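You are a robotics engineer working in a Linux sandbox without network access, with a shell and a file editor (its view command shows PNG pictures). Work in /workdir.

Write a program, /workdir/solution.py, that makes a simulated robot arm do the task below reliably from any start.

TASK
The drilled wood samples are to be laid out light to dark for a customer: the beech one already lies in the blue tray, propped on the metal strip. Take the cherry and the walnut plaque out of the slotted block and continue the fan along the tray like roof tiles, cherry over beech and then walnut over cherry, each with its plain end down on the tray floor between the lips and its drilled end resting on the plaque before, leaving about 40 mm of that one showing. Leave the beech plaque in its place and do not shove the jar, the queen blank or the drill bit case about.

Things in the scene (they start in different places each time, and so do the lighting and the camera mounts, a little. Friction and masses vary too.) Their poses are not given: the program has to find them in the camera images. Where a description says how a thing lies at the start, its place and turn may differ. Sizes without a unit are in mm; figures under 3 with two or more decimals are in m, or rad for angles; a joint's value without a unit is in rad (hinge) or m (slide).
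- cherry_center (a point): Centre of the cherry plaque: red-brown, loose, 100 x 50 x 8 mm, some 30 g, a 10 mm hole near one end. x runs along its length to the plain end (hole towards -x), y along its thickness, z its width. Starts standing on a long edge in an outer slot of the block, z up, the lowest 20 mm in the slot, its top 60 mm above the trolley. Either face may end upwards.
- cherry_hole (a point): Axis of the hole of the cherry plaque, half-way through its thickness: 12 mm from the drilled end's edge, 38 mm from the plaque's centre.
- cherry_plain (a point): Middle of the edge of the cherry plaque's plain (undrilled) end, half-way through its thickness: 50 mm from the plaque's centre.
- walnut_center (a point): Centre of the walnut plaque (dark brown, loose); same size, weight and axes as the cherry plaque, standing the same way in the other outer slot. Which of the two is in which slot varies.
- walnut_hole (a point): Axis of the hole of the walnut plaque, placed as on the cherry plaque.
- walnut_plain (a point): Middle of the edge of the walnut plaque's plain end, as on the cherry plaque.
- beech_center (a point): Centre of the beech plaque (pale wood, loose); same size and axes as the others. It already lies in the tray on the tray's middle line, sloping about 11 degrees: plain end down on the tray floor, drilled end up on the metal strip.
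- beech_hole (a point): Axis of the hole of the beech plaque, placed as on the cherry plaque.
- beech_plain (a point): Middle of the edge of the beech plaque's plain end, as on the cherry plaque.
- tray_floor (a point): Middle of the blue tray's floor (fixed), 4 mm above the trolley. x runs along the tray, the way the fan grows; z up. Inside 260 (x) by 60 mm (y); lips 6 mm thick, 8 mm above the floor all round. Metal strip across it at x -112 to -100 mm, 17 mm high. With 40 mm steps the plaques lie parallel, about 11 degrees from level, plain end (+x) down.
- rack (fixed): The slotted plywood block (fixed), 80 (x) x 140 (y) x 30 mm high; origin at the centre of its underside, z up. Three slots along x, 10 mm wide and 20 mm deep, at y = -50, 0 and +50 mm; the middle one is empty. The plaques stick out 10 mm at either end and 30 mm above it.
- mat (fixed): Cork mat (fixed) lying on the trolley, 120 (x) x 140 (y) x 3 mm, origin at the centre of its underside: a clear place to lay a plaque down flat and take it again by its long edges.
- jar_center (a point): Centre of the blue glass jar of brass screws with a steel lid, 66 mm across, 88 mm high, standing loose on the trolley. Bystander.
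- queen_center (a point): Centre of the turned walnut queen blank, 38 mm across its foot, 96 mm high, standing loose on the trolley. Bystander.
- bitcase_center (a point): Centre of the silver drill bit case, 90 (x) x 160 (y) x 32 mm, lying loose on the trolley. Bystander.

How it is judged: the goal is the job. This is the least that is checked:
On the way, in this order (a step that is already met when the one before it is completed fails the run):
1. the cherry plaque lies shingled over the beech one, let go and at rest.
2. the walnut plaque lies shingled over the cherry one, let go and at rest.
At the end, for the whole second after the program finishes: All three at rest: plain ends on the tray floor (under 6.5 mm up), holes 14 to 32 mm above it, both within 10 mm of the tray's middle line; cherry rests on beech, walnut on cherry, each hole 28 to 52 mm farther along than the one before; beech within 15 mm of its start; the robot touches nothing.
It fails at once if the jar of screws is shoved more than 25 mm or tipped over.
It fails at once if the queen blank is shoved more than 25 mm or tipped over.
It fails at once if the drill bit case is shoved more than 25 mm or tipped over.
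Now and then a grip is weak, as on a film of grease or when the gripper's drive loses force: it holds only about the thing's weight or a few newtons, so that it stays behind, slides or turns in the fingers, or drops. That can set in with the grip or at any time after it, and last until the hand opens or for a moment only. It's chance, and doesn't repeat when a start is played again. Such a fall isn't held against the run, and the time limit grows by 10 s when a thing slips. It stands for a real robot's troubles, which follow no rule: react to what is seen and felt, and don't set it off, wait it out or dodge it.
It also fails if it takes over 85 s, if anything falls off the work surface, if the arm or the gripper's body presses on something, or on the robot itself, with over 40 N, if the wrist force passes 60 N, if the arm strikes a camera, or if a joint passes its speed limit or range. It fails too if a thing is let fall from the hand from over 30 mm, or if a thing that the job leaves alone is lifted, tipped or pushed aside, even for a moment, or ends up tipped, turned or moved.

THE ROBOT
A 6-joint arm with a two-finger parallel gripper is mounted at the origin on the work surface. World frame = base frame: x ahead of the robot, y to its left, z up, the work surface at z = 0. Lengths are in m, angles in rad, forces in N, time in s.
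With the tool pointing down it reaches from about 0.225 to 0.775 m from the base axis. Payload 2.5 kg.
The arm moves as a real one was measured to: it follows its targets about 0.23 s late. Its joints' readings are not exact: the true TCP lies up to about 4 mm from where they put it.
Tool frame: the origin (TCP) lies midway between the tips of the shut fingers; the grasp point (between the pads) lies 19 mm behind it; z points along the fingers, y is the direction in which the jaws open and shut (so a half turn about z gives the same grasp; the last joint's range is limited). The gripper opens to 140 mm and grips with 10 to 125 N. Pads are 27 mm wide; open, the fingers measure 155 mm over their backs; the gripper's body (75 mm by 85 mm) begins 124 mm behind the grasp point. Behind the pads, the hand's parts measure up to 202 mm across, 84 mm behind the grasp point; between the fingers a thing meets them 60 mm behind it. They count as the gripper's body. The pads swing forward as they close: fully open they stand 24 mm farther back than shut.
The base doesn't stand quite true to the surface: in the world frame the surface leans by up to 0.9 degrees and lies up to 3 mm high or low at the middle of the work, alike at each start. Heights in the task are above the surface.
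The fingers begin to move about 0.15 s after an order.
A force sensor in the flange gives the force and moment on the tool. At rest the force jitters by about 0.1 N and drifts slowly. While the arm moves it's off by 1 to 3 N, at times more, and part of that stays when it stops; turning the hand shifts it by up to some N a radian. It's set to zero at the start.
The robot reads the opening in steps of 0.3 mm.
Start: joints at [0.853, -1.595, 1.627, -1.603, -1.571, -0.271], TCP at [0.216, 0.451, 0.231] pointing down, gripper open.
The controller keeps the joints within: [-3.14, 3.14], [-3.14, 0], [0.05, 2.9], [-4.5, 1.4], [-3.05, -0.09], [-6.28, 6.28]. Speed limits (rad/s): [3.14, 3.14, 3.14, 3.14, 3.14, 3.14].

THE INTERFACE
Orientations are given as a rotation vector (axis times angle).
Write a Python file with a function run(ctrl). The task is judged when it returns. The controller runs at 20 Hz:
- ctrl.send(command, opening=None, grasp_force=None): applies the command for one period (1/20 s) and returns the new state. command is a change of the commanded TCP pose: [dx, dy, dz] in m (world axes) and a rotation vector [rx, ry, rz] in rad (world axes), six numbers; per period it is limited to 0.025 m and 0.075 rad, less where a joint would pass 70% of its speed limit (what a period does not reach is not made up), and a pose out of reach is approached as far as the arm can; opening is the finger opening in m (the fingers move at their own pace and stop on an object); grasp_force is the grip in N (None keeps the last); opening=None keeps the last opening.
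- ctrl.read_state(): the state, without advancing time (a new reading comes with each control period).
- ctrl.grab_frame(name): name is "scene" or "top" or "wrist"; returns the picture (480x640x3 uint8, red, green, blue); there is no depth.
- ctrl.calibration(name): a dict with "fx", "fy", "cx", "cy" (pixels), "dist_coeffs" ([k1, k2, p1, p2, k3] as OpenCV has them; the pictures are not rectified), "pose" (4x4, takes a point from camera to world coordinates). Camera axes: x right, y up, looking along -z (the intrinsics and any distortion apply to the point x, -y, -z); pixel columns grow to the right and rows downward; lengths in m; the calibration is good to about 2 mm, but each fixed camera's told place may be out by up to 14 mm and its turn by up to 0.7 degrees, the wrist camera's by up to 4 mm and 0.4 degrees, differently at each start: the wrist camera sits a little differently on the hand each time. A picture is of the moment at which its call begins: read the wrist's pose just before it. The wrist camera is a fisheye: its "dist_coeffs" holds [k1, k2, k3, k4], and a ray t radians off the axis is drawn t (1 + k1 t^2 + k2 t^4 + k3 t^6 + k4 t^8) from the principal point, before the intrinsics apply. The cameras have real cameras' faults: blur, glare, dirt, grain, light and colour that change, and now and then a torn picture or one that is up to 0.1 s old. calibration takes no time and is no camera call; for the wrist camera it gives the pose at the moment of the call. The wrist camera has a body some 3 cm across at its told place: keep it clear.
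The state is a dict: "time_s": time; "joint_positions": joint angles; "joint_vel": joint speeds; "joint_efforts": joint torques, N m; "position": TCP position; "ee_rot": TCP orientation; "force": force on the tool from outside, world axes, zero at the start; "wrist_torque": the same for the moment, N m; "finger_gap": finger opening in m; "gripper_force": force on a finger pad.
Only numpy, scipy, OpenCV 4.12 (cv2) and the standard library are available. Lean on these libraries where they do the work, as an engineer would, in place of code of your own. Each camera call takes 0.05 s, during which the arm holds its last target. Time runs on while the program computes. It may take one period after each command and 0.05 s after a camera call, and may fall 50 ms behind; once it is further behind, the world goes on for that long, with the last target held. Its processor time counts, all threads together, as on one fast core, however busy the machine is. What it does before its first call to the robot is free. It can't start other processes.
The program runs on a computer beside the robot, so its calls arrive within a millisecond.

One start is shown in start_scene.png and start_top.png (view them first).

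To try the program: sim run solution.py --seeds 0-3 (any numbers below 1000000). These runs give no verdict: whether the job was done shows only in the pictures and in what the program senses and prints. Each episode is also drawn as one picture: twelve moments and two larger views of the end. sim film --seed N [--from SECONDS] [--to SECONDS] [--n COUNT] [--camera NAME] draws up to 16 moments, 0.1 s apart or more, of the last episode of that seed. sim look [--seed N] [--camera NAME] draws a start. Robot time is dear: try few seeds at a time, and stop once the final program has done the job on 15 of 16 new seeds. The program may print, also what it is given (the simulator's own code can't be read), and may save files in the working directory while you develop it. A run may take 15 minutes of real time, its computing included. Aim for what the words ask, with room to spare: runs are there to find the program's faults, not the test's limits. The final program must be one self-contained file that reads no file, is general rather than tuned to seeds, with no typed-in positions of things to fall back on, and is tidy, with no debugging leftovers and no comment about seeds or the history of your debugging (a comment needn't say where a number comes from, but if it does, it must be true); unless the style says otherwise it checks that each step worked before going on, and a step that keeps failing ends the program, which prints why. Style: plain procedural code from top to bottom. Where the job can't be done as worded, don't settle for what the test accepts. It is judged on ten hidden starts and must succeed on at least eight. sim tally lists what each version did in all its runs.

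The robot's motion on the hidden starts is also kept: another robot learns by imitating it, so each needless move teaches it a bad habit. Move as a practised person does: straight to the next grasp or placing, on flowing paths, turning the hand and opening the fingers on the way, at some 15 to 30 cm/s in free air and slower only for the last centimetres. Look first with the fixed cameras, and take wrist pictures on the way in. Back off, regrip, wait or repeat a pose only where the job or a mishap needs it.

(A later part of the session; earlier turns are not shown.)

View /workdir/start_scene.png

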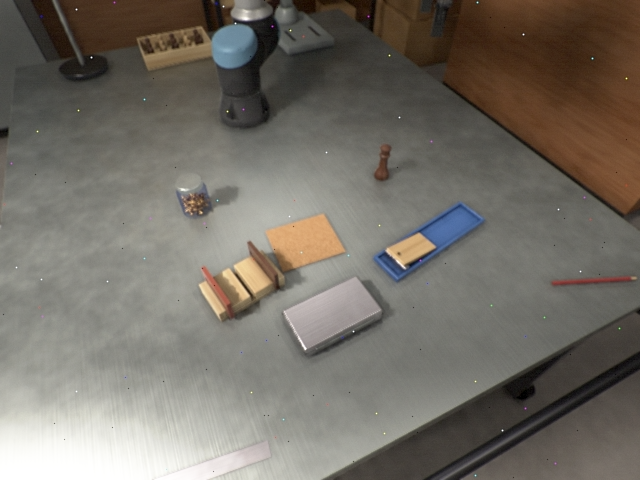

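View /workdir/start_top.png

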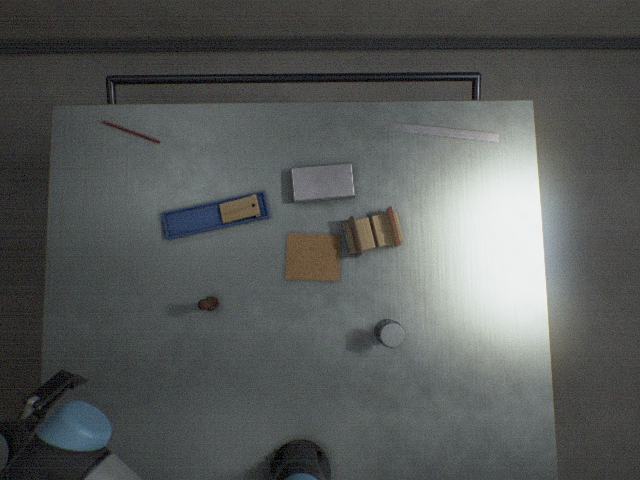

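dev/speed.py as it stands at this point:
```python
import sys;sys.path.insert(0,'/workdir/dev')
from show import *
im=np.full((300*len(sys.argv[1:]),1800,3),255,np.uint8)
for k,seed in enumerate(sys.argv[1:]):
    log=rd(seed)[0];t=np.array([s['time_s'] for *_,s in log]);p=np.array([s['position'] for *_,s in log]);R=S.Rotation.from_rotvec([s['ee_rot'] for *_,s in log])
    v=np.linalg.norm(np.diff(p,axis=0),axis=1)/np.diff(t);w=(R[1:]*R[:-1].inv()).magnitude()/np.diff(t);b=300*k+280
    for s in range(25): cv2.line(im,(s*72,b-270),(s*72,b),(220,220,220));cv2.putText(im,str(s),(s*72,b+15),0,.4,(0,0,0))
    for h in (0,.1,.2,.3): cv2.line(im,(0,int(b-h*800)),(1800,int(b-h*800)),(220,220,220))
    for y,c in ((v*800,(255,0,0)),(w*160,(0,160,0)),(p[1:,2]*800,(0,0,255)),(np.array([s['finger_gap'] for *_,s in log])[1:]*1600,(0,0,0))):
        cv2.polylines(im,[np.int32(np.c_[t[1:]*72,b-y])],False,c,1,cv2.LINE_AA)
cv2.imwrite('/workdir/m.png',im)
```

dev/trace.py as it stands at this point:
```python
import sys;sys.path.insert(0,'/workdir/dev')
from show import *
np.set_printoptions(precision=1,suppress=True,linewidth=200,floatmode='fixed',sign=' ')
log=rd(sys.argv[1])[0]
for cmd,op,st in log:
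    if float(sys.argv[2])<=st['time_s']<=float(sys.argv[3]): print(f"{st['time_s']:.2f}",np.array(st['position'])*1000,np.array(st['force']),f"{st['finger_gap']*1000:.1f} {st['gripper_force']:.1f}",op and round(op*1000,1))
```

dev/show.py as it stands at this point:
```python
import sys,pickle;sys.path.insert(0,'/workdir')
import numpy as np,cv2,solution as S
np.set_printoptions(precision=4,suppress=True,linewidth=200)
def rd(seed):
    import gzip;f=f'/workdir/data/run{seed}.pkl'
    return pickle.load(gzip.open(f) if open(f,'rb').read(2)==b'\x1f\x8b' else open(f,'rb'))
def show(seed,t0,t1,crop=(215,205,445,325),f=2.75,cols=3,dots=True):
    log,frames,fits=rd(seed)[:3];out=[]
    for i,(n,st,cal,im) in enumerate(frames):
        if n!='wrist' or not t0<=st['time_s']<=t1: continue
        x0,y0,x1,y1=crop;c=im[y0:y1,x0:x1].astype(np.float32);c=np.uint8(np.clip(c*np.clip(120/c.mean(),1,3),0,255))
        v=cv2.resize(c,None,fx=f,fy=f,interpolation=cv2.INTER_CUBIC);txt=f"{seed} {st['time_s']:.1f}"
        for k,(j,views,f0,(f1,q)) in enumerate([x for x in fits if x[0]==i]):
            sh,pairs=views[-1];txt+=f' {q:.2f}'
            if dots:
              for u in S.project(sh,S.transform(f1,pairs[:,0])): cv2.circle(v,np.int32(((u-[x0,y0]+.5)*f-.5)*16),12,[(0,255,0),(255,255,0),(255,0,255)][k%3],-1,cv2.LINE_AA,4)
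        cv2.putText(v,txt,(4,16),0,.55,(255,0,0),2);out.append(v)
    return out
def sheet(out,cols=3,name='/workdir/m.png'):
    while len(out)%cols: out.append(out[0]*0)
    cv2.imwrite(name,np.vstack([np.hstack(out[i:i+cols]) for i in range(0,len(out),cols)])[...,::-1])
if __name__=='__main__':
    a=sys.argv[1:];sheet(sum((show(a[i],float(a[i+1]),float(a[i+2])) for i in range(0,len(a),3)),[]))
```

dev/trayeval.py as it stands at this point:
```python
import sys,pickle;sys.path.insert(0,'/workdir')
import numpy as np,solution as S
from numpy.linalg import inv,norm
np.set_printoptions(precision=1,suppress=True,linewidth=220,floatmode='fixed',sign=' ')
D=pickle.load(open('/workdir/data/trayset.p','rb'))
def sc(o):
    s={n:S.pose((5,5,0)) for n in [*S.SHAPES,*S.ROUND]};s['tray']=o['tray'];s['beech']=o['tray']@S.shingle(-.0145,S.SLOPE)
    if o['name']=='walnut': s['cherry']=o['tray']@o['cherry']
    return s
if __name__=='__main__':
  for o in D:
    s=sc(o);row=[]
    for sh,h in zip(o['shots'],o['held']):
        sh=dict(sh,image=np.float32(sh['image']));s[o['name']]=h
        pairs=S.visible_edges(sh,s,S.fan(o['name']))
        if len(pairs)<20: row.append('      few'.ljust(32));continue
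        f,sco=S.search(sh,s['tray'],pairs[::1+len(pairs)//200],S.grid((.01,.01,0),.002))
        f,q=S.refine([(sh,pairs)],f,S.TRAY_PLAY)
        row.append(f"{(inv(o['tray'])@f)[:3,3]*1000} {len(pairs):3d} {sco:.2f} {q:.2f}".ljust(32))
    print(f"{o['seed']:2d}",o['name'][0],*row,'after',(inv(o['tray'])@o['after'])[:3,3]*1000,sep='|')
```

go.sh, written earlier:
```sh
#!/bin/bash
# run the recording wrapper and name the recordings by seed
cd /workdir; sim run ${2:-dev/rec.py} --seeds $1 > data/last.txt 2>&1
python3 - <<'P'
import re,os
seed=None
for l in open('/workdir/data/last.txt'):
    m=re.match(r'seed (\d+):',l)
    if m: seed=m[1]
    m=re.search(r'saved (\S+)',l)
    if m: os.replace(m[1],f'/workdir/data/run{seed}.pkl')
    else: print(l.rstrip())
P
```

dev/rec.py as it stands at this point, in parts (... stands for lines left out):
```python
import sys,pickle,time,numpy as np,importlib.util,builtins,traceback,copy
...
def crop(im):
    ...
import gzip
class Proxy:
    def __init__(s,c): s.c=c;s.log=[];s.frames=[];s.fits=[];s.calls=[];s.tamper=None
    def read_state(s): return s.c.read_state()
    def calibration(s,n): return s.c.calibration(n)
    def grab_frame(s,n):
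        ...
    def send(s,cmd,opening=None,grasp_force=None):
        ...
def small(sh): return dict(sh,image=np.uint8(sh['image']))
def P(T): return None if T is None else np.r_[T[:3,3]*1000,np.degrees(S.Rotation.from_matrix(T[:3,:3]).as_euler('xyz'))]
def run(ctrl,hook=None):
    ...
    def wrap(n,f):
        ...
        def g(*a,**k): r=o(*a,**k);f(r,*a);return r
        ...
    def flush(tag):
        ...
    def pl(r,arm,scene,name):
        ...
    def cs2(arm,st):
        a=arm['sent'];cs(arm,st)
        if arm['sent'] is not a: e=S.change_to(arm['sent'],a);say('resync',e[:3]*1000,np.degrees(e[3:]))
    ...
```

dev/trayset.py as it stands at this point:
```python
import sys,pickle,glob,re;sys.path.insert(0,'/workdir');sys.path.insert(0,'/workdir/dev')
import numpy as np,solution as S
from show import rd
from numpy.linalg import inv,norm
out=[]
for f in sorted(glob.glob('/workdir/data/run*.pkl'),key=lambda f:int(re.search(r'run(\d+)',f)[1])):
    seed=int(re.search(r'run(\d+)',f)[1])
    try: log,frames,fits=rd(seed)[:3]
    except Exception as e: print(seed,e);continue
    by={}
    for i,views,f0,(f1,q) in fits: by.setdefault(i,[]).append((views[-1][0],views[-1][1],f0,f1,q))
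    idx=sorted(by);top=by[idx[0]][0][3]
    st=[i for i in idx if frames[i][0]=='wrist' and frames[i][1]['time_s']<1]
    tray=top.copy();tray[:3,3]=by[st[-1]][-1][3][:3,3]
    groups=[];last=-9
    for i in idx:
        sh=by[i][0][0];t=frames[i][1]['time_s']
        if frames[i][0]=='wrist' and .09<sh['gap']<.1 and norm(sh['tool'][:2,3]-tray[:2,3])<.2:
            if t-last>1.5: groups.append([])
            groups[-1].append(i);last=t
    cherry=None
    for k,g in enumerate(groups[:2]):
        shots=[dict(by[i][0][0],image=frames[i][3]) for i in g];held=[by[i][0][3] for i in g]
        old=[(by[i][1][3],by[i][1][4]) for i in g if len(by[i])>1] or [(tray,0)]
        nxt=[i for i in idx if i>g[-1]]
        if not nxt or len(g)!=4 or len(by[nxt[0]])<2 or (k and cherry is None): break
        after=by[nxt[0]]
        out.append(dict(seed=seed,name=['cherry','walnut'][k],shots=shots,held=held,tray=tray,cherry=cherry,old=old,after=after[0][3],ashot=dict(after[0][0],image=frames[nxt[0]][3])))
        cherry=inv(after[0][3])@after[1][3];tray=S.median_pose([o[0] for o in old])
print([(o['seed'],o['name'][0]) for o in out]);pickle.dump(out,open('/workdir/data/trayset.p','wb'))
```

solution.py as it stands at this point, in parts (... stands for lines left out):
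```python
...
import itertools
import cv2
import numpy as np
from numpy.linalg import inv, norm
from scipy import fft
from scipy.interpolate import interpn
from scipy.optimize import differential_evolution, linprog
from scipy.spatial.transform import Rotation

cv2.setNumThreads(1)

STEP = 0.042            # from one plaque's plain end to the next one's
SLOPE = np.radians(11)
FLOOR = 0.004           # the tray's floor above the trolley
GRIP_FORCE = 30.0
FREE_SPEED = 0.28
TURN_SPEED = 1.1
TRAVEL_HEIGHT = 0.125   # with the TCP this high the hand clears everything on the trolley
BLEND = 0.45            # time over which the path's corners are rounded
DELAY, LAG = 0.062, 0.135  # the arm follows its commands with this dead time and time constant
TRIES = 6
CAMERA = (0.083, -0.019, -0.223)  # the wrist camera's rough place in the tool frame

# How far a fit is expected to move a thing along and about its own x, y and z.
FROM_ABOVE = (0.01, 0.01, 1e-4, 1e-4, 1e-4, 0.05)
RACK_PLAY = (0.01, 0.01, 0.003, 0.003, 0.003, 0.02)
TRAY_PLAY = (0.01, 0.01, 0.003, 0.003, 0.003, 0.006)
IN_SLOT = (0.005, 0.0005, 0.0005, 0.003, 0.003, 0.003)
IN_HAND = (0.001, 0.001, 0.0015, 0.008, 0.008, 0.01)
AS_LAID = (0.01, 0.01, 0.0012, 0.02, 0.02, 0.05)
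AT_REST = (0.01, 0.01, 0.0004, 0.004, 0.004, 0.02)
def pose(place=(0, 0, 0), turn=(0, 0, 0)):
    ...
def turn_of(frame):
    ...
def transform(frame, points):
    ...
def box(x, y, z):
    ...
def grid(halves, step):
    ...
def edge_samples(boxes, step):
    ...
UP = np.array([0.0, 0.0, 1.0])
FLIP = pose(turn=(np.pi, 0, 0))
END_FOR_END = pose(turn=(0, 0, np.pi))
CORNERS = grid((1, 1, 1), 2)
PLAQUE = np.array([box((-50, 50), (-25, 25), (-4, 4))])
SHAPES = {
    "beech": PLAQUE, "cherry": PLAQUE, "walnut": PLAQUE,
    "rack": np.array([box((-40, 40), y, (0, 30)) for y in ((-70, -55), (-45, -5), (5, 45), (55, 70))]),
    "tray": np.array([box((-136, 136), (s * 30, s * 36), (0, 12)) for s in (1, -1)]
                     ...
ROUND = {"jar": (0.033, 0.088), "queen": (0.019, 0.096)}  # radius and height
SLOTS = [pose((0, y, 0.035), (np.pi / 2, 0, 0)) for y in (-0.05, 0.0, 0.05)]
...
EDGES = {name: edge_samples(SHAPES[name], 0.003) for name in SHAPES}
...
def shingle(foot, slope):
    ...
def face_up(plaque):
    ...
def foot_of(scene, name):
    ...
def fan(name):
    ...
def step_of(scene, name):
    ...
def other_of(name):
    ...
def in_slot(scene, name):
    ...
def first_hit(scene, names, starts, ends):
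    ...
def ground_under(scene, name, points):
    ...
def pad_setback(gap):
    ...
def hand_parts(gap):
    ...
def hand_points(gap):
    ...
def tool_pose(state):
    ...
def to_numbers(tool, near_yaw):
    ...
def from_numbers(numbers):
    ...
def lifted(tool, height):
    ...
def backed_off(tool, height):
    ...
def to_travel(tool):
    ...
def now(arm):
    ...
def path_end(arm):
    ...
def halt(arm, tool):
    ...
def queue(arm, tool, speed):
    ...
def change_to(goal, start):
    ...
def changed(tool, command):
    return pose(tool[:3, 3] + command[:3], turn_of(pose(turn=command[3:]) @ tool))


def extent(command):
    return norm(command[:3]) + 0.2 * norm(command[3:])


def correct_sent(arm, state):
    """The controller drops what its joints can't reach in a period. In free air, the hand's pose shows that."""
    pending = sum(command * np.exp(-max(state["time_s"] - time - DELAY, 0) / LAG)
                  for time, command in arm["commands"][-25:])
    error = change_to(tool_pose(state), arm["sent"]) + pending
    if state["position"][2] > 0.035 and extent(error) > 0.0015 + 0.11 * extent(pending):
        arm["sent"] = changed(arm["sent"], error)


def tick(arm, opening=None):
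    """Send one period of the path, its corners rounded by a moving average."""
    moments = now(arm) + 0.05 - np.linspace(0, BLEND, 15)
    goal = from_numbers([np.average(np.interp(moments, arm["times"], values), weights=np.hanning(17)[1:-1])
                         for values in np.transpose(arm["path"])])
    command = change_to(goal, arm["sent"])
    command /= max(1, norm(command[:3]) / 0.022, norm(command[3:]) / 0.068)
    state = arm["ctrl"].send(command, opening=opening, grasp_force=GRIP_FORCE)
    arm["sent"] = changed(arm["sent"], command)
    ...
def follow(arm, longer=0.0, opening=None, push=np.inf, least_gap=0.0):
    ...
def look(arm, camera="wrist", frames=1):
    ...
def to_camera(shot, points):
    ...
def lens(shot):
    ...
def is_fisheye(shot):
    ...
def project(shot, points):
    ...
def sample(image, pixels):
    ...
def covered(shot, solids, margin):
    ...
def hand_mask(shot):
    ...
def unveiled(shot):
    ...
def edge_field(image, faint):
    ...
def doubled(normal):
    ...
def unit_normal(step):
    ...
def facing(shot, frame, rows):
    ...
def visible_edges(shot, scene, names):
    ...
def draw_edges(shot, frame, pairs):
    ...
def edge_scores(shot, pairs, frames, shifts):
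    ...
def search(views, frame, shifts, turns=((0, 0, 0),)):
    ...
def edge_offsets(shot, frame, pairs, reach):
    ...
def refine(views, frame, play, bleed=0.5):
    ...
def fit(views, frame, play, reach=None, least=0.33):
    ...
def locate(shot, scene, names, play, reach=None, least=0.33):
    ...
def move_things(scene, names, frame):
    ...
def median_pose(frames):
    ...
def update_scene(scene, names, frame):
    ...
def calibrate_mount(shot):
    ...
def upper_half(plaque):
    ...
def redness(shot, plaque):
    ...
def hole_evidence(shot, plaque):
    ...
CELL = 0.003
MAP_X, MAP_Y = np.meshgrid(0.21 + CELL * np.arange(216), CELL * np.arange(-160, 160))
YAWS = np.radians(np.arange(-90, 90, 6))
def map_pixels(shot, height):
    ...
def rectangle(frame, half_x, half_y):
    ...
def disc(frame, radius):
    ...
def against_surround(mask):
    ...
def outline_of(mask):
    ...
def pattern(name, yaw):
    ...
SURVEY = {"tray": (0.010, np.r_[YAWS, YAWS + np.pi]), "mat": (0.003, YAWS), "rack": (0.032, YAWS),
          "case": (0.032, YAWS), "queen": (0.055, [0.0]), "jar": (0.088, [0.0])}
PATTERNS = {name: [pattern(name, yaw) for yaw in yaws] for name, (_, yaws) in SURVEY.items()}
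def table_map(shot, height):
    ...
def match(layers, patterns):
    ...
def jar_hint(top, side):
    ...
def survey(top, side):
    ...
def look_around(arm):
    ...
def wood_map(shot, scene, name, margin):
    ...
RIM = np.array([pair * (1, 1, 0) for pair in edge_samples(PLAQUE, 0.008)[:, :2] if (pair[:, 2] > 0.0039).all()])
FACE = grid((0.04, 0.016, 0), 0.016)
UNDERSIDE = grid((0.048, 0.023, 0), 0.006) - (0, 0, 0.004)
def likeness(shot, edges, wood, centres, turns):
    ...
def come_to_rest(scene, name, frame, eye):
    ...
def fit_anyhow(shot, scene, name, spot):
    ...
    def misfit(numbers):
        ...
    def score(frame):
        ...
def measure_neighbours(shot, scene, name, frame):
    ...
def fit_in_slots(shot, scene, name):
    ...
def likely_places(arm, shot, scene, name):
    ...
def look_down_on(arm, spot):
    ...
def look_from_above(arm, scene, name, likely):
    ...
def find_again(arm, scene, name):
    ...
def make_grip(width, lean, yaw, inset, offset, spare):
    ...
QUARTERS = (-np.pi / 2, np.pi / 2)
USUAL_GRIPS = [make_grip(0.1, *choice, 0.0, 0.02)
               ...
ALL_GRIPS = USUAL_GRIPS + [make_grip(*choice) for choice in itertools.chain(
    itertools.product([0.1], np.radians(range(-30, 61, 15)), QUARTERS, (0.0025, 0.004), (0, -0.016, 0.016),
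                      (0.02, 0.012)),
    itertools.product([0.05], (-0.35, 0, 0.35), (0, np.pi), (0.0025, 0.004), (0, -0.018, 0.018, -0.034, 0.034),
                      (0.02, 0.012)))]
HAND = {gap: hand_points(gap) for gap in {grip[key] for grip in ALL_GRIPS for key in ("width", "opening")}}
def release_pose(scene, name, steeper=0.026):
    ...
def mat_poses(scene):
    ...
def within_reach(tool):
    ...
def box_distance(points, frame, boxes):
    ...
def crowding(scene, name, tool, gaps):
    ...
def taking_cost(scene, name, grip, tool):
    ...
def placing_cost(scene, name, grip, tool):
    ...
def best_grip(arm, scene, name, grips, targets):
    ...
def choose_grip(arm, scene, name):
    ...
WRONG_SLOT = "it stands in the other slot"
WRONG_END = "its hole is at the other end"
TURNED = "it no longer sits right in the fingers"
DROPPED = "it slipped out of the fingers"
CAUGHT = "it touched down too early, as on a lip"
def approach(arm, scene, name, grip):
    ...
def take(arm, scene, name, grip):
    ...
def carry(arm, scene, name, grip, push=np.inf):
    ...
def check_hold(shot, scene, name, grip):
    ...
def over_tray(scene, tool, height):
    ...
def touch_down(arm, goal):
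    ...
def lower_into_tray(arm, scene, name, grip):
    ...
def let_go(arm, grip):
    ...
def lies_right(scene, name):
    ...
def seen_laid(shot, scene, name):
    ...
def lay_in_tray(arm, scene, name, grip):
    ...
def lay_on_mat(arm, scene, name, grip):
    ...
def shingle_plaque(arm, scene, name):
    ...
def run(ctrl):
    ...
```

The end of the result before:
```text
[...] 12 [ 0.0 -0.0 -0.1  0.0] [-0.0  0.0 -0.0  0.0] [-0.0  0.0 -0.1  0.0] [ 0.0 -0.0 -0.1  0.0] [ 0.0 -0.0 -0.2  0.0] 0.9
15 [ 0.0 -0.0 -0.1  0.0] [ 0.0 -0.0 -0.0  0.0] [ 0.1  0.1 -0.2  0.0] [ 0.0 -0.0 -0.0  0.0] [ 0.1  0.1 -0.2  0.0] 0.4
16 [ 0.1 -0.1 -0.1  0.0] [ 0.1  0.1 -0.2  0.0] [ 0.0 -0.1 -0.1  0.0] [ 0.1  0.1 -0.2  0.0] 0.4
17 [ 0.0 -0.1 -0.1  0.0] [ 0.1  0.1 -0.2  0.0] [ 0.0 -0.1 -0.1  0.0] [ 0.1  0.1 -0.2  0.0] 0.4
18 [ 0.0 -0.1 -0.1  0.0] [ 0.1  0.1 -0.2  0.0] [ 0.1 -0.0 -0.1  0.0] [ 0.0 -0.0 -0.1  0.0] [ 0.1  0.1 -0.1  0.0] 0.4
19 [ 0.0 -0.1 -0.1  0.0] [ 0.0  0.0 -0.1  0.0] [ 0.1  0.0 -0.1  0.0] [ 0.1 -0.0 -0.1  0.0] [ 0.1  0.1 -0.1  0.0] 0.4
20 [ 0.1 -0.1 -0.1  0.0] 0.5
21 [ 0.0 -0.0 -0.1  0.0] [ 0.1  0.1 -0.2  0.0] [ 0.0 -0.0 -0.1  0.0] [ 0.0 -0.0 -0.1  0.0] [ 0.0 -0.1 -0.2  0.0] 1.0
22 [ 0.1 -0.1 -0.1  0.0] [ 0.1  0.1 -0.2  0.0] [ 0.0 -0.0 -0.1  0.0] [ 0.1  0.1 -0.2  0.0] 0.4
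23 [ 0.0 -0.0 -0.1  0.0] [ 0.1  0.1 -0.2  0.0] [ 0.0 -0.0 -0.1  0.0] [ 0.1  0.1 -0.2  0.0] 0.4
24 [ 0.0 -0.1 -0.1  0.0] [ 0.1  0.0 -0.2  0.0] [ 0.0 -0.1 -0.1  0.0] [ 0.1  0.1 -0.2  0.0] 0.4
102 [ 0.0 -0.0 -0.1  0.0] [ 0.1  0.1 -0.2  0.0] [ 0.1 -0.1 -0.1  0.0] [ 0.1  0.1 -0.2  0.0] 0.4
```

```bash
cd /workdir && python3 - <<'E'
s=open('solution.py').read()
i=s.index('def correct_sent');j=s.index('def tick(')
s=s[:i]+'''def correct_sent(arm, state):
    """Keep track of the commanded pose: the controller drops what its joints can't reach in a period.

    In free air that pose is the hand's plus what is still pending. At speed, only a large error is believed.
    """
    pending = sum(command * np.exp(-max(state["time_s"] - time - DELAY, 0) / LAG)
                  for time, command in arm["commands"][-25:])
    error = change_to(tool_pose(state), arm["sent"]) + pending
    if state["position"][2] > 0.035 and (extent(pending) < 0.026 or extent(error) > 0.15 * extent(pending)):
        arm["sent"] = changed(arm["sent"], 0.3 * error)


'''+s[j:]
open('solution.py','w').write(s)
s=open('dev/rec.py').read()
s=s.replace("if arm['sent'] is not a: e","if S.extent(S.change_to(arm['sent'],a))>.0006: e")
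open('dev/rec.py','w').write(s)
E
dev/go.sh 206; python3 dev/speed.py 206
```

View /workdir/m.png

```text
seed 206: ran (22.59 s, 0.19 s of it while the program computed)
  peaks (forces smoothed over 0.04 s; joint_speed as a share of its limit): {'wrist_N': 13.39, 'joint_speed': 0.66}
  printed:
     0.57 survey mount [-2.9  0.7 -2. ] [657.3 249.2  -0. ] [ 592.4 -249.2   -0. ] [666.7 248.6   0.8]
     0.57 plan cherry direct 120 lean 45 [ 0.  -0.7  0.7] cost 0.0 0 0
     4.47 approach [ 594.3 -255.1   -1.5] [ 594.3 -254.6    0.6] [ 594.3 -254.8    1.4] [ 594.5 -255.     1.6] hole 0.83 0.88 1.0 0.78
    10.02 touch 0.8
    10.02 lower [663.7 246.8   0.6] [663.9 247.1   0.6] [663.9 247.3   0.6] [663.8 247.3   0.8] hold [-0.4  0.  -0.2] [-0.5  0.4 -0. ] [-0.5 -0.  -0.1] [-0.5  0.1 -0.5]
    10.82 laid True q 0.62 0.73 foot [28.   2.2  4. ] [ 0.  10.7  0.8] hole 1.15
    10.82 cherry laid, 43 mm along from the beech
    10.82 plan walnut direct 120 lean 45 [ 0.  -0.7  0.7] cost 0.0 0 0
    13.22 resync [ 1.3 -0.2  0.5] [-0.1 -0.2  0.1]
    13.42 resync [0.1 0.8 0. ] [-0.1 -0.2  0.1]
    13.52 resync [-0.   0.7  0.1] [-0.1 -0.1  0.1]
    13.62 resync [-0.1  0.6  0.2] [-0.  -0.1  0.1]
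    13.67 resync [-0.1  0.5 -0. ] [-0.  -0.1  0. ]
    13.72 resync [-0.1  0.4  0. ] [-0.  -0.1  0. ]
    13.87 approach [ 594.5 -254.8    0.2] [ 594.3 -254.5    1.1] [ 594.1 -253.7    0.8] [ 594.5 -254.6    1.8] hole 0.74 0.6 0.98 0.53
    19.77 touch 0.8
    19.77 lower [663.9 246.9   0.6] [664.2 246.7   0.7] [664.1 246.8   0.8] [664.  246.7   0.6] hold [ 0.8  0.3 -0.2] [ 0.7  0.2 -0.2] [ 0.7  0.2 -0. ] [0.7 0.3 0.2]
    20.57 laid True q 0.64 0.49 foot [69.6  2.3  4. ] [ 0.6 11.1  3.1] hole 1.47
    20.57 walnut laid, 42 mm along from the cherry
seed 206 drawn, picture: /workdir/pics/film_67_206.png
1 run
```

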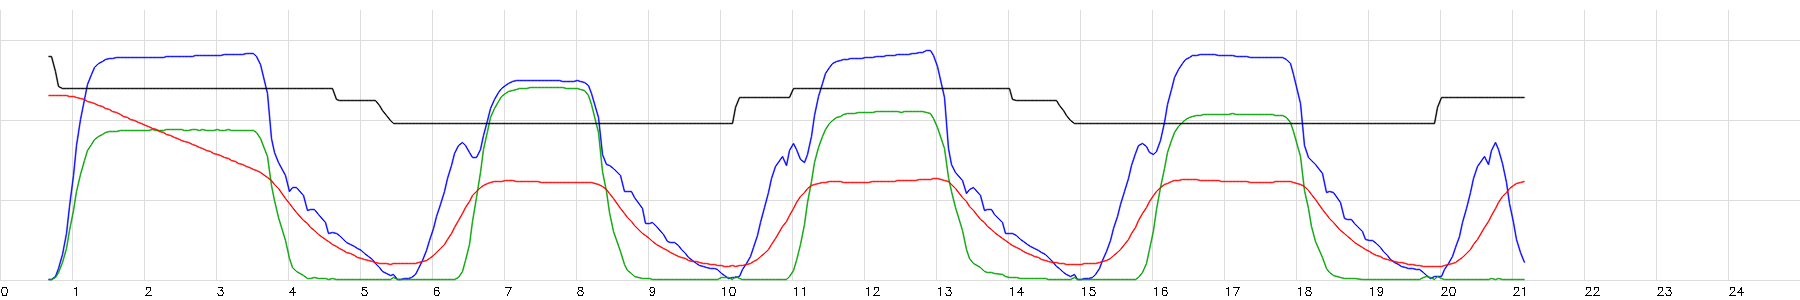

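```bash
cd /workdir && python3 - <<'E'
s=open('solution.py').read()
i=s.index('STEP = 0.042');j=s.index('# How far a fit')
s=s[:i]+'''STEP = 0.042                      # at this step 8 mm plaques sloping 11 degrees lie flat on each other
SLOPE = np.radians(11)
FLOOR = 0.004                     # the tray's floor above the trolley
GRIP_FORCE = 30.0
FREE_SPEED = 0.28
TURN_SPEED = 1.1
TRAVEL_HEIGHT = 0.125             # with the TCP this high the hand clears everything on the trolley
BLEND = 0.45                      # time over which the path's corners are rounded
DELAY, LAG = 0.062, 0.135         # dead time and time constant with which the arm follows its commands
CAMERA = (0.083, -0.019, -0.223)  # the wrist camera's rough place in the tool frame
TRIES = 6

'''+s[j:]
open('solution.py','w').write(s)
E
python3 -m pyflakes solution.py; awk 'length>120' solution.py; grep -n -i -E 'seed|debug|open\(|pickle' solution.py; sed -n 1,45p solution.py; md5sum solution.py; sim run solution.py --seeds 300-303
```

```text
765:                                             seed=start, polish=False, vectorized=True, updating="deferred"))
"""Shingle the cherry and then the walnut plaque onto the beech one in the blue tray.

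Each plaque is gripped by its two ends with the hand leaning about 45 degrees to one side. On the way to
the tray the hand rolls over to the other side, which lays the plaque flat, so that one grip does the job.
The mat is used only when no single grip will do, or when the plaque has turned in the fingers.

Things are found in the fixed cameras' pictures and measured in wrist pictures taken on the way in, by
fitting their edges. Poses are 4x4 matrices. A plaque's frame here has x towards its plain end, y across
its width and z out of a face.
"""
import itertools

import cv2
import numpy as np
from numpy.linalg import inv, norm
from scipy import fft
from scipy.interpolate import interpn
from scipy.optimize import differential_evolution, linprog
from scipy.spatial.transform import Rotation

cv2.setNumThreads(1)

STEP = 0.042                      # at this step 8 mm plaques sloping 11 degrees lie flat on each other
SLOPE = np.radians(11)
FLOOR = 0.004                     # the tray's floor above the trolley
GRIP_FORCE = 30.0
FREE_SPEED = 0.28
TURN_SPEED = 1.1
TRAVEL_HEIGHT = 0.125             # with the TCP this high the hand clears everything on the trolley
BLEND = 0.45                      # time over which the path's corners are rounded
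DELAY, LAG = 0.062, 0.135         # dead time and time constant with which the arm follows its commands
CAMERA = (0.083, -0.019, -0.223)  # the wrist camera's rough place in the tool frame
TRIES = 6

# How far a fit is expected to move a thing along and about its own x, y and z.
FROM_ABOVE = (0.01, 0.01, 1e-4, 1e-4, 1e-4, 0.05)
RACK_PLAY = (0.01, 0.01, 0.003, 0.003, 0.003, 0.02)
TRAY_PLAY = (0.01, 0.01, 0.003, 0.003, 0.003, 0.006)
IN_SLOT = (0.005, 0.0005, 0.0005, 0.003, 0.003, 0.003)
IN_HAND = (0.001, 0.001, 0.0015, 0.008, 0.008, 0.01)
AS_LAID = (0.01, 0.01, 0.0012, 0.02, 0.02, 0.05)
AT_REST = (0.01, 0.01, 0.0004, 0.004, 0.004, 0.02)


# ------------------------------------------------------------------------------------------ geometry
364126af9a22d87495a6da0926f8619c  solution.py
seed 300: ran (22.42 s, 0.07 s of it while the program computed)
  peaks (forces smoothed over 0.04 s; joint_speed as a share of its limit): {'wrist_N': 17.78, 'joint_speed': 0.43}
  printed:
    cherry laid, 42 mm along from the beech
    walnut laid, 42 mm along from the cherry
seed 301: ran (23.2 s)
  peaks (forces smoothed over 0.04 s; joint_speed as a share of its limit): {'wrist_N': 16.79, 'joint_speed': 0.37}
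  printed:
    cherry laid, 43 mm along from the beech
    walnut laid, 42 mm along from the cherry
seed 302: ran (24.37 s, 0.07 s of it while the program computed)
  peaks (forces smoothed over 0.04 s; joint_speed as a share of its limit): {'wrist_N': 15.26, 'joint_speed': 0.59}
  printed:
    cherry laid, 42 mm along from the beech
    walnut laid, 38 mm along from the cherry
seed 303: ran (42.58 s, 0.68 s of it while the program computed)
  peaks (forces smoothed over 0.04 s; joint_speed as a share of its limit): {'wrist_N': 20.4, 'joint_speed': 0.68}
  printed:
    cherry: it touched down too early, as on a lip
    cherry: it is on the mat, to be taken again
    cherry laid, 42 mm along from the beech
    walnut: it touched down too early, as on a lip
    walnut laid, 42 mm along from the cherry
seed 300 drawn, picture: /workdir/pics/film_71_300.png
seed 301 drawn, picture: /workdir/pics/film_71_301.png
seed 302 drawn, picture: /workdir/pics/film_71_302.png
seed 303 drawn, picture: /workdir/pics/film_71_303.png
4 run
```

```bash
cd /workdir && cp pics/film_71_303.png data/; dev/go.sh 303
```

View /workdir/pics/film_71_303.png

```text
seed 303: ran (38.39 s, 0.74 s of it while the program computed)
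  peaks (forces smoothed over 0.04 s; joint_speed as a share of its limit): {'wrist_N': 12.9, 'joint_speed': 0.66}
  printed:
     0.58 survey mount [-2.8 -1.1 -0.2] [555.7 230.4  -0. ] [ 551.4 -336.5   -0. ] [544.4 233.5   1.3]
     0.58 plan cherry direct 120 lean 50 [ 0.  -0.6  0.8] cost 0.0 0 0
     4.98 approach [ 542.3 -338.3    2.1] [ 542.5 -338.5    1.1] [ 542.5 -338.5    1.6] [ 542.3 -337.6    1. ] hole 1.05 1.22 1.49 1.59
    10.93 touch 2.2
    10.93 lower [546.5 229.4  -0.3] [546.4 229.9  -0.4] [545.4 230.4  -0.7] [545.3 230.3  -1.4] hold [ 0.  -0.  -0.5] [ 0.1 -0.  -0.5] [ 0.4  0.1 -0.5] [ 0.4  0.1 -0.6]
    11.73 laid True q 0.60 0.68 foot [27.2  0.4  4.3] [-0.6 10.9  0.2] hole 2.6
    11.73 cherry laid, 42 mm along from the beech
    11.73 plan walnut direct 120 lean 45 [ 0.  -0.7  0.7] cost 0.0 0 0
    14.68 approach [ 543.4 -341.3    1.3] [ 542.2 -338.     0. ] [ 542.5 -338.3    1. ] [ 542.6 -337.9    1. ] hole 0.53 1.1 1.5 2.11
    19.08 lower [545.3 229.4  -2. ] [545.  229.2  -4. ] hold [ -4.3   0.3 -23. ] [-5.2  0.1 -0.6]
    24.28 touch 1.0
    25.08 walnut: it is on the mat, to be taken again
    26.78 resync [-0.7  0.4 -0.9] [0.2 0.2 0.1]
    26.98 resync [-0.3  0.1 -0.3] [0.1 0.1 0. ]
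    27.88 anyhow [ 501. -108.] [ 497.5 -100.     7.7   -0.     0.   -45.4] 1.78
    27.88 plan walnut direct 120 lean 0 [ 0. -1.  0.] cost 0.11 0 0
    29.88 approach [ 492.4 -102.7    1. ] [ 497.2 -100.1    7.7] [497.  -99.8   7.7] [ 496.3 -100.5    7.7] [ 496.3 -100.4    7.7] hole -1.75 1.32 1.25 1.32 1.14
    35.42 touch -0.3
    35.42 lower [547.  229.7  -2.1] [547.3 230.6   0.2] [547.2 230.9   0.1] [547.1 231.    0.1] hold [-0.8 -0.5 -0.5] [-0.8 -0.6 -0.2] [-1.  -0.3 -0.2] [-0.1 -0.8 -1.9]
    36.27 laid True q 0.69 0.50 foot [69.3 -0.   3.7] [-0.4 10.9 -0.6] hole 1.48
    36.27 walnut laid, 42 mm along from the cherry
seed 303 drawn, picture: /workdir/pics/film_72_303.png
1 run
```

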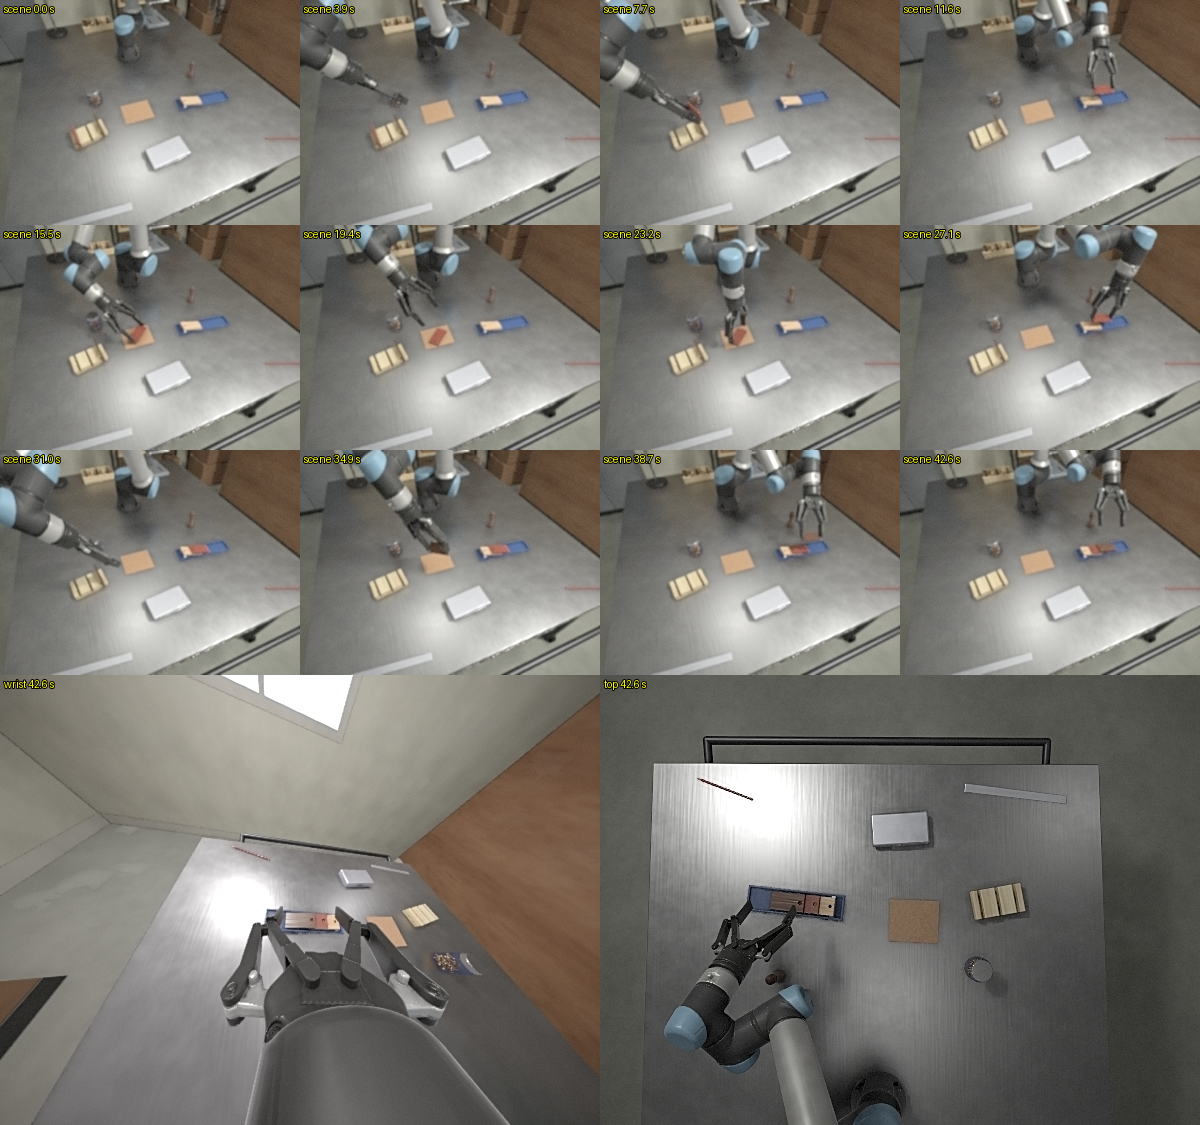

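```bash
cd /workdir && python3 dev/trace.py 303 15.3 19.2 | awk 'NR%4==0'; python3 - <<'E'
import sys;sys.path.insert(0,'dev')
from show import *
k=dict(crop=(240,205,440,325),f=4.5)
sheet(show(303,18.5,19.1,**k)+show(303,18.5,19.1,dots=False,**k)+show(303,9,10.2,**k)[-2:],2)
E
```

View /workdir/m.png

```text
15.48 [ 533.0 -287.3   21.0] [-9.3  5.6  2.8] 111.9 0.0 103.0
15.68 [ 532.8 -286.9   19.3] [-9.4  4.4  2.5] 100.0 0.1 84.0
15.88 [ 532.9 -287.0   19.7] [-9.2  4.8  4.5] 97.8 32.5 None
16.08 [ 532.8 -286.9   21.0] [-9.6  4.6  1.9] 99.7 3.1 None
16.28 [ 532.8 -286.9   29.8] [-10.1   4.5   1.6] 97.5 35.4 None
16.48 [ 532.9 -287.0   50.3] [-10.8   5.2   1.6] 97.5 35.4 None
16.68 [ 533.1 -286.5   82.3] [-9.6  5.1  1.8] 97.5 35.4 None
16.88 [ 534.3 -273.3  110.8] [-9.4  3.5  1.7] 97.5 35.5 None
17.08 [ 537.7 -234.1  122.7] [-10.9   3.5   2.1] 97.5 35.5 None
17.28 [ 541.4 -181.4  125.3] [-9.1  3.5  2.2] 97.5 35.5 None
17.48 [ 544.6 -125.8  125.2] [-9.3  3.5 -0.5] 97.5 35.5 None
17.68 [547.9 -69.7 124.3] [-8.1  1.9 -0.4] 97.5 35.5 None
17.88 [551.0 -13.7 123.2] [-7.6  0.9 -2.6] 97.5 35.5 None
18.08 [ 554.2   42.0  122.0] [-5.2  0.3 -1.2] 97.5 35.5 None
18.28 [ 557.6   97.3  121.5] [-5.7 -0.4 -0.2] 97.5 35.5 None
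18.48 [ 561.5  152.3  121.9] [-4.7 -1.5  0.3] 97.5 35.5 None
18.68 [ 564.9  204.8  121.0] [-4.5 -0.3  2.1] 97.5 35.5 None
18.93 [ 565.3  241.0  102.6] [-4.4 -1.3  0.6] 97.5 35.5 None
19.18 [ 565.6  247.7   72.9] [-5.3 -2.4  2.0] 97.5 35.4 None
```

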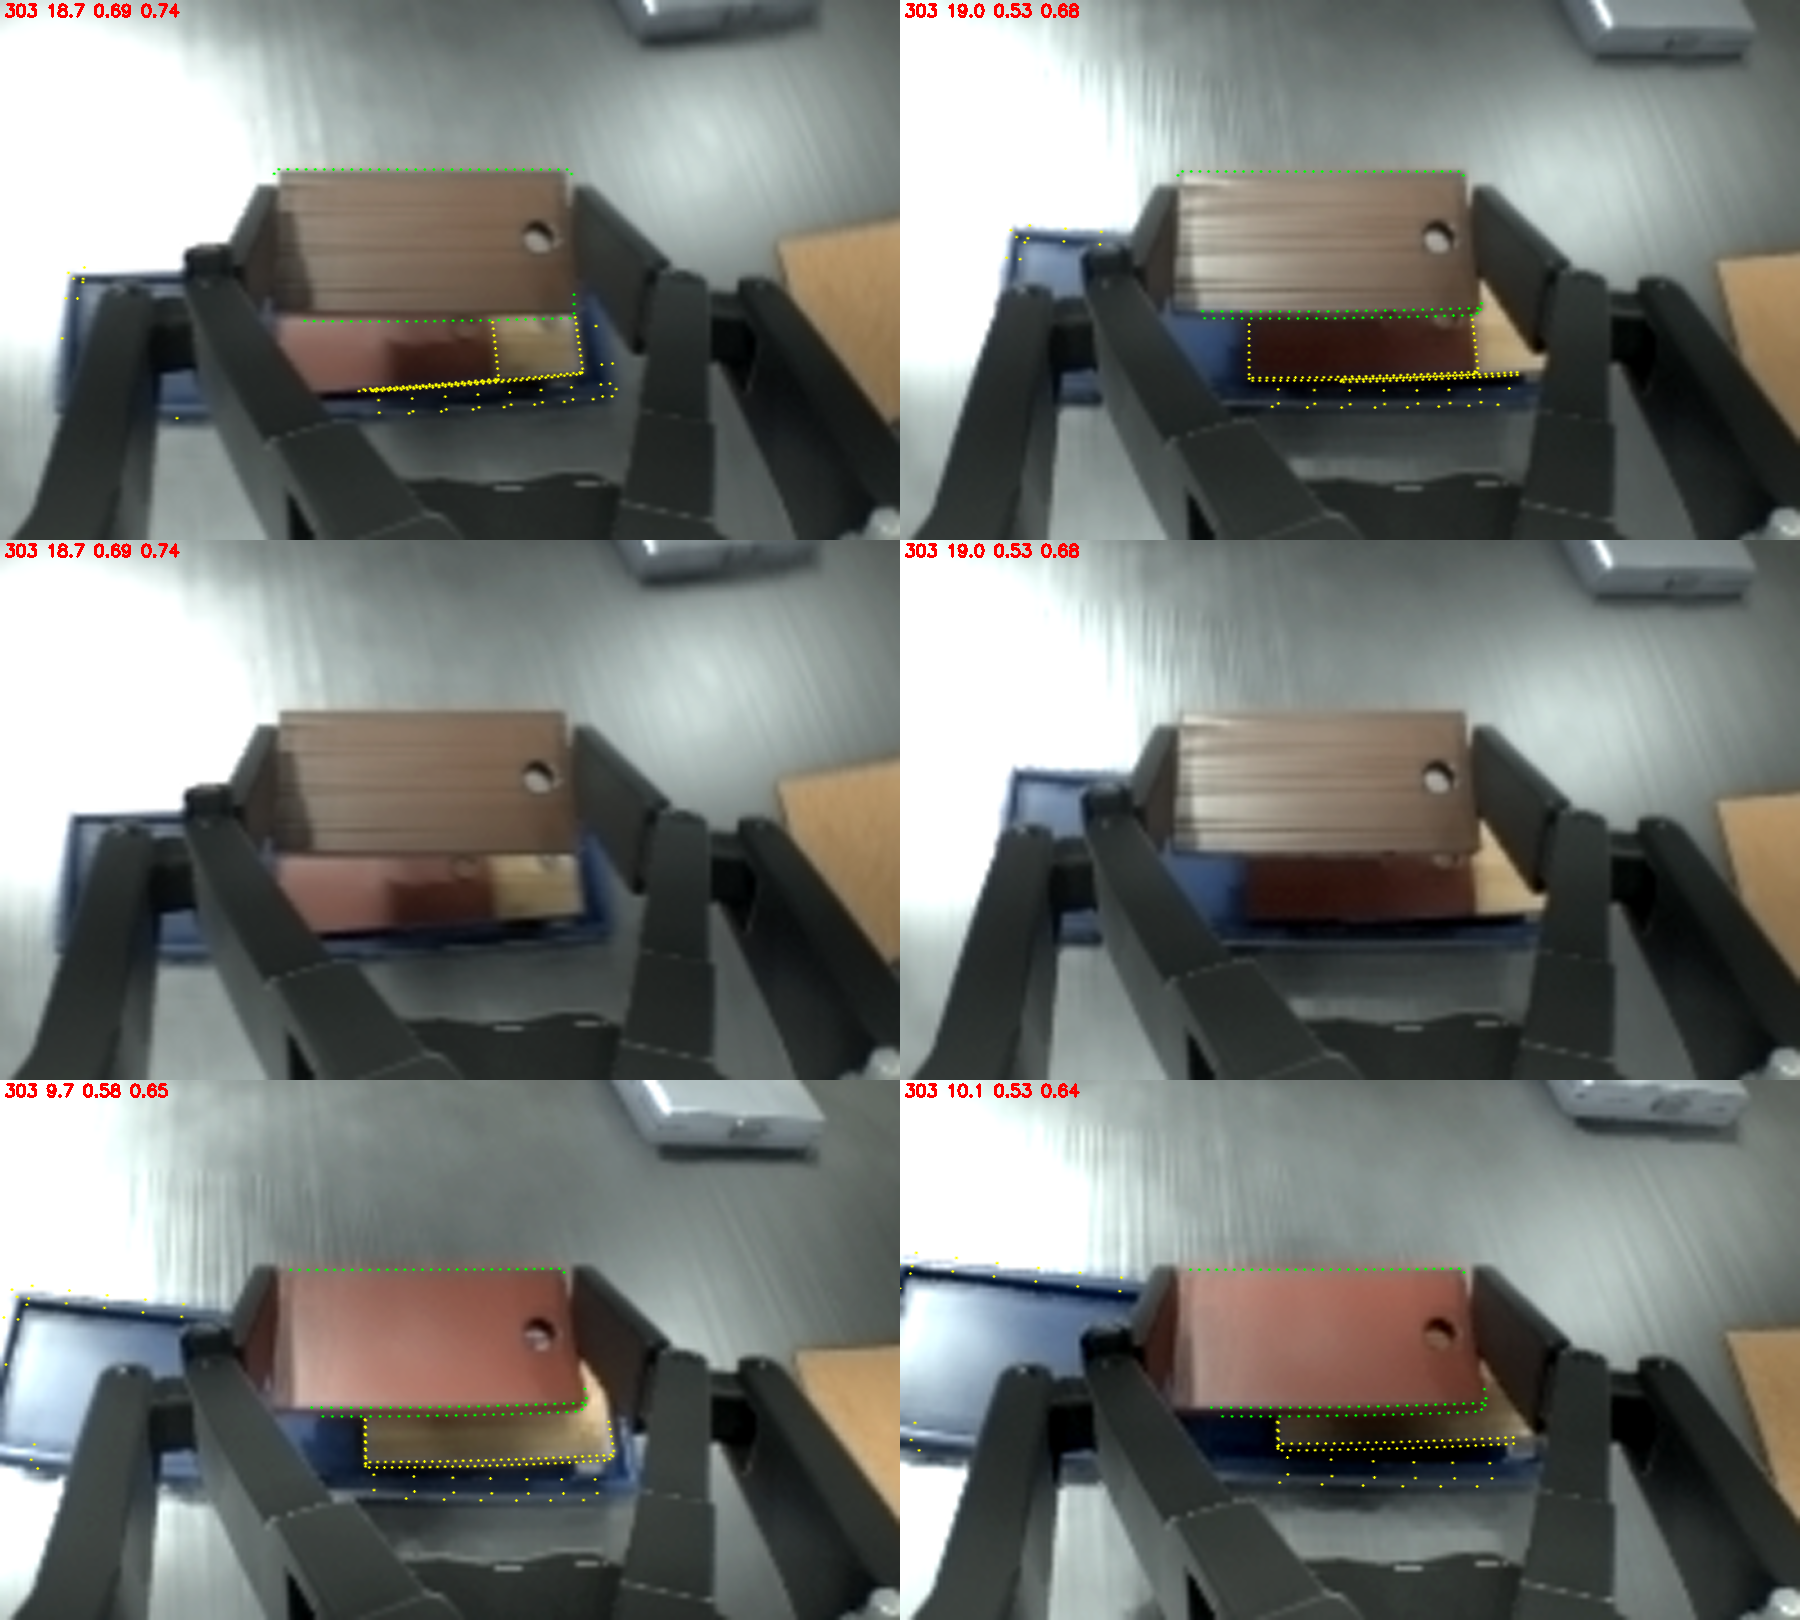

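```bash
cd /workdir && python3 dev/trayset.py >/dev/null && cat > dev/trayeval5.py <<'E'
import sys,time;sys.path.insert(0,'/workdir/dev')
from trayeval import *
D=[o for o in D if o['seed']>=7 and o['seed'] not in (12,13,14)]
res={}
for zp in (.003,.0003,.00005):
    E=[]
    for o in D:
        s=sc(o);views=[]
        for sh,h in zip(o['shots'],o['held']):
            sh=dict(sh,image=np.float32(sh['image']));sh['image']=S.unveiled(sh);s[o['name']]=h;views.append((sh,S.visible_edges(sh,s,S.fan(o['name']))))
            f=S.fit(views,o['tray'],(.01,.01,zp,.003,.003,.006),(.006,.006))
            if f is not None: S.move_things(s,S.fan(o['name']),f)
        E.append((inv(o['tray'])@s['tray'])[:3,3]*1000)
    res[zp]=np.array(E)
for i,o in enumerate(D): print(o['seed'],o['name'][0],f"{o['tray'][2,3]*1000:.1f}",*[r[i] for r in res.values()])
E
python3 dev/trayeval5.py
cat > dev/hold.py <<'E'
import sys;sys.path.insert(0,'/workdir/dev')
from show import *
from numpy.linalg import inv,norm
np.set_printoptions(precision=2,suppress=True,linewidth=220,floatmode='fixed',sign=' ')
for seed in (16,17,18,19,20,21,22,23,24,100,102,206,303):
    log,fr,fits=rd(seed)[:3];seen=set();rows=[]
    for i,views,f0,(f1,q) in fits:
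        sh=views[-1][0]
        if i in seen or fr[i][0]!='wrist' or not .09<sh['gap']<.1: continue
        seen.add(i);sh=dict(sh,image=np.float32(fr[i][3]));sh['image']=S.unveiled(sh)
        g=min(S.USUAL_GRIPS+S.ALL_GRIPS[:0],key=lambda g:S.extent(S.change_to(sh['tool']@inv(g['tool']),f0)))
        if seed in(21,303) and abs(g['tool']@inv(sh['tool'])@f0-np.eye(4)).max()>1e-6: g=[x for x in S.USUAL_GRIPS if abs(x['tool'][1,2]+np.sin(np.pi/4))<1e-3 and x['tool'][2,0]>0][0]
        s={n:S.pose((5,5,0)) for n in S.SHAPES};s['cherry']=sh['tool']@inv(g['tool']);v=[(sh,S.visible_edges(sh,s,['cherry']))];al,ab=np.eye(3)[[1,0]]
        a=S.search(v,s['cherry'],S.grid(.002*al,.001));b=S.search(v,s['cherry'],S.grid(.024*al,.001));c=S.search(v,s['cherry'],S.grid(.024*al,.001),S.grid(.9*ab,.1))
        rows.append((fr[i][1]['time_s'],a[1],b[1],(inv(s['cherry'])@b[0])[1,3]*1000,c[1],np.degrees(S.turn_of(inv(s['cherry'])@c[0])[0])))
    r=np.array(rows);odd=(r[:,4]-r[:,1]>.15)
    print(seed,'stayed min %.2f'%r[~odd,1].min(),'gain slide %.2f turn %.2f'%((r[~odd,2]-r[~odd,1]).max(),(r[~odd,4]-r[~odd,1]).max()));
    for x in r[odd]: print('    ',x)
E
python3 dev/hold.py
```

```text
7 c 0.8 [-0.3  2.5 -0.5] [-0.3  2.6 -0.0] [-0.3  2.6 -0.0]
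7 w 0.4 [ 0.6 -0.1 -1.2] [ 1.0  0.1 -0.0] [ 1.0  0.1 -0.0]
8 c 1.7 [ 1.2  1.0 -0.9] [ 1.2  1.2 -0.1] [ 1.2  1.2 -0.0]
8 w 0.8 [-0.7  0.3 -0.8] [-0.5  0.4 -0.0] [-0.5  0.4 -0.0]
9 c 1.3 [-2.1  1.1 -1.7] [-1.8  1.5 -0.1] [-1.8  1.5 -0.0]
9 w -0.2 [ 0.2  0.4  0.4] [ 0.1  0.4  0.0] [ 0.1  0.4  0.0]
10 c 1.2 [-1.6 -1.1 -0.5] [-1.6 -1.0 -0.0] [-1.6 -1.0 -0.0]
10 w 1.1 [ 0.1  0.5  0.4] [-0.1  0.4  0.0] [-0.1  0.4  0.0]
11 c 0.3 [ 2.3  3.5 -0.0] [ 2.3  3.5  0.0] [ 2.3  3.5  0.0]
11 w 1.4 [-0.2 -0.2 -1.0] [ 0.2 -0.4 -0.1] [ 0.2 -0.5 -0.0]
15 c 1.0 [ 2.1 -1.3  0.7] [ 1.9 -1.2  0.0] [ 1.9 -1.1  0.0]
15 w 2.1 [ 0.2 -1.0 -1.3] [ 0.7 -1.2 -0.1] [ 0.8 -1.2 -0.0]
16 c 1.5 [ 1.1  0.6 -1.2] [ 1.3  0.9 -0.1] [ 1.3  0.9 -0.0]
16 w 1.1 [-0.0  1.3 -1.5] [ 0.1  1.9 -0.0] [ 0.1  1.9 -0.0]
17 c 1.7 [ 1.7  0.2 -0.6] [ 1.8  0.4 -0.0] [ 1.8  0.4 -0.0]
17 w 1.6 [ 0.5  0.3  0.4] [ 0.4  0.2  0.0] [ 0.4  0.2  0.0]
18 c 0.7 [ 1.5 -1.3 -0.7] [ 1.5 -1.2 -0.1] [ 1.5 -1.2 -0.0]
18 w 0.2 [-0.1 -1.2 -1.0] [ 0.3 -1.2 -0.0] [ 0.4 -1.2 -0.0]
21 c 1.7 [-1.2  2.0 -2.0] [-1.0  2.0 -0.1] [-1.0  2.0 -0.0]
22 c 1.7 [-3.8  1.7 -2.0] [-3.6  1.8 -0.1] [-3.6  1.8 -0.0]
22 w -0.1 [ 0.5  0.1  0.9] [ 0.2  0.1  0.0] [ 0.2  0.1  0.0]
23 c -0.2 [-0.5  1.7  0.8] [-0.5  1.6  0.1] [-0.5  1.6  0.0]
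23 w 0.8 [ 0.0 -0.5  0.7] [ 0.0 -0.6  0.0] [ 0.0 -0.6  0.0]
24 c 1.0 [-3.1 -0.5  0.2] [-3.1 -0.5  0.0] [-3.1 -0.5  0.0]
24 w 1.2 [ 0.4  0.5  0.2] [ 0.4  0.4  0.0] [ 0.4  0.4  0.0]
100 c 1.3 [ 1.7  1.2  0.1] [ 1.7  1.1  0.0] [ 1.7  1.1  0.0]
100 w 1.3 [ 0.4  0.5 -1.2] [ 0.4  0.7 -0.0] [ 0.4  0.7 -0.0]
102 c -0.2 [ 1.1  2.9 -0.9] [ 1.2  3.0 -0.0] [ 1.3  3.0 -0.0]
102 w -1.2 [-0.1 -0.7 -0.2] [-0.1 -0.7  0.0] [-0.1 -0.7  0.0]
206 c 0.8 [-1.5  2.8 -0.0] [-1.5  2.8  0.0] [-1.5  2.8  0.0]
206 w 0.6 [-0.6 -0.1  0.0] [-0.6 -0.1 -0.0] [-0.6 -0.1  0.0]
303 c 1.3 [-3.1 -1.4 -2.8] [-2.2 -0.6 -0.1] [-2.2 -0.6 -0.0]
16 stayed min 0.54 gain slide 0.02 turn 0.12
17 stayed min 0.60 gain slide 0.06 turn 0.10
18 stayed min 0.60 gain slide 0.04 turn 0.04
19 stayed min 0.55 gain slide 0.04 turn 0.11
20 stayed min 0.83 gain slide 0.01 turn 0.01
     [ 8.34  0.12  0.67 14.00  0.69 -5.73]
     [ 8.64  0.39  0.62 14.00  0.65 -5.73]
     [  8.94   0.49   0.64  14.00   0.65   5.73]
21 stayed min 0.46 gain slide 0.00 turn 0.03
     [ 22.07   0.23   0.76  -6.00   0.78 -11.46]
     [ 22.32   0.19   0.68  -6.00   0.69 -11.46]
22 stayed min 0.65 gain slide 0.04 turn 0.09
23 stayed min 0.68 gain slide 0.04 turn 0.04
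24 stayed min 0.61 gain slide 0.04 turn 0.06
100 stayed min 0.55 gain slide 0.04 turn 0.06
102 stayed min 0.47 gain slide 0.01 turn 0.12
206 stayed min 0.58 gain slide 0.07 turn 0.11
303 stayed min 0.43 gain slide 0.02 turn 0.05
     [ 18.68   0.18   0.54  -6.00   0.62 -22.92]
     [19.03  0.28  0.66 -5.00  0.66 -0.00]
```

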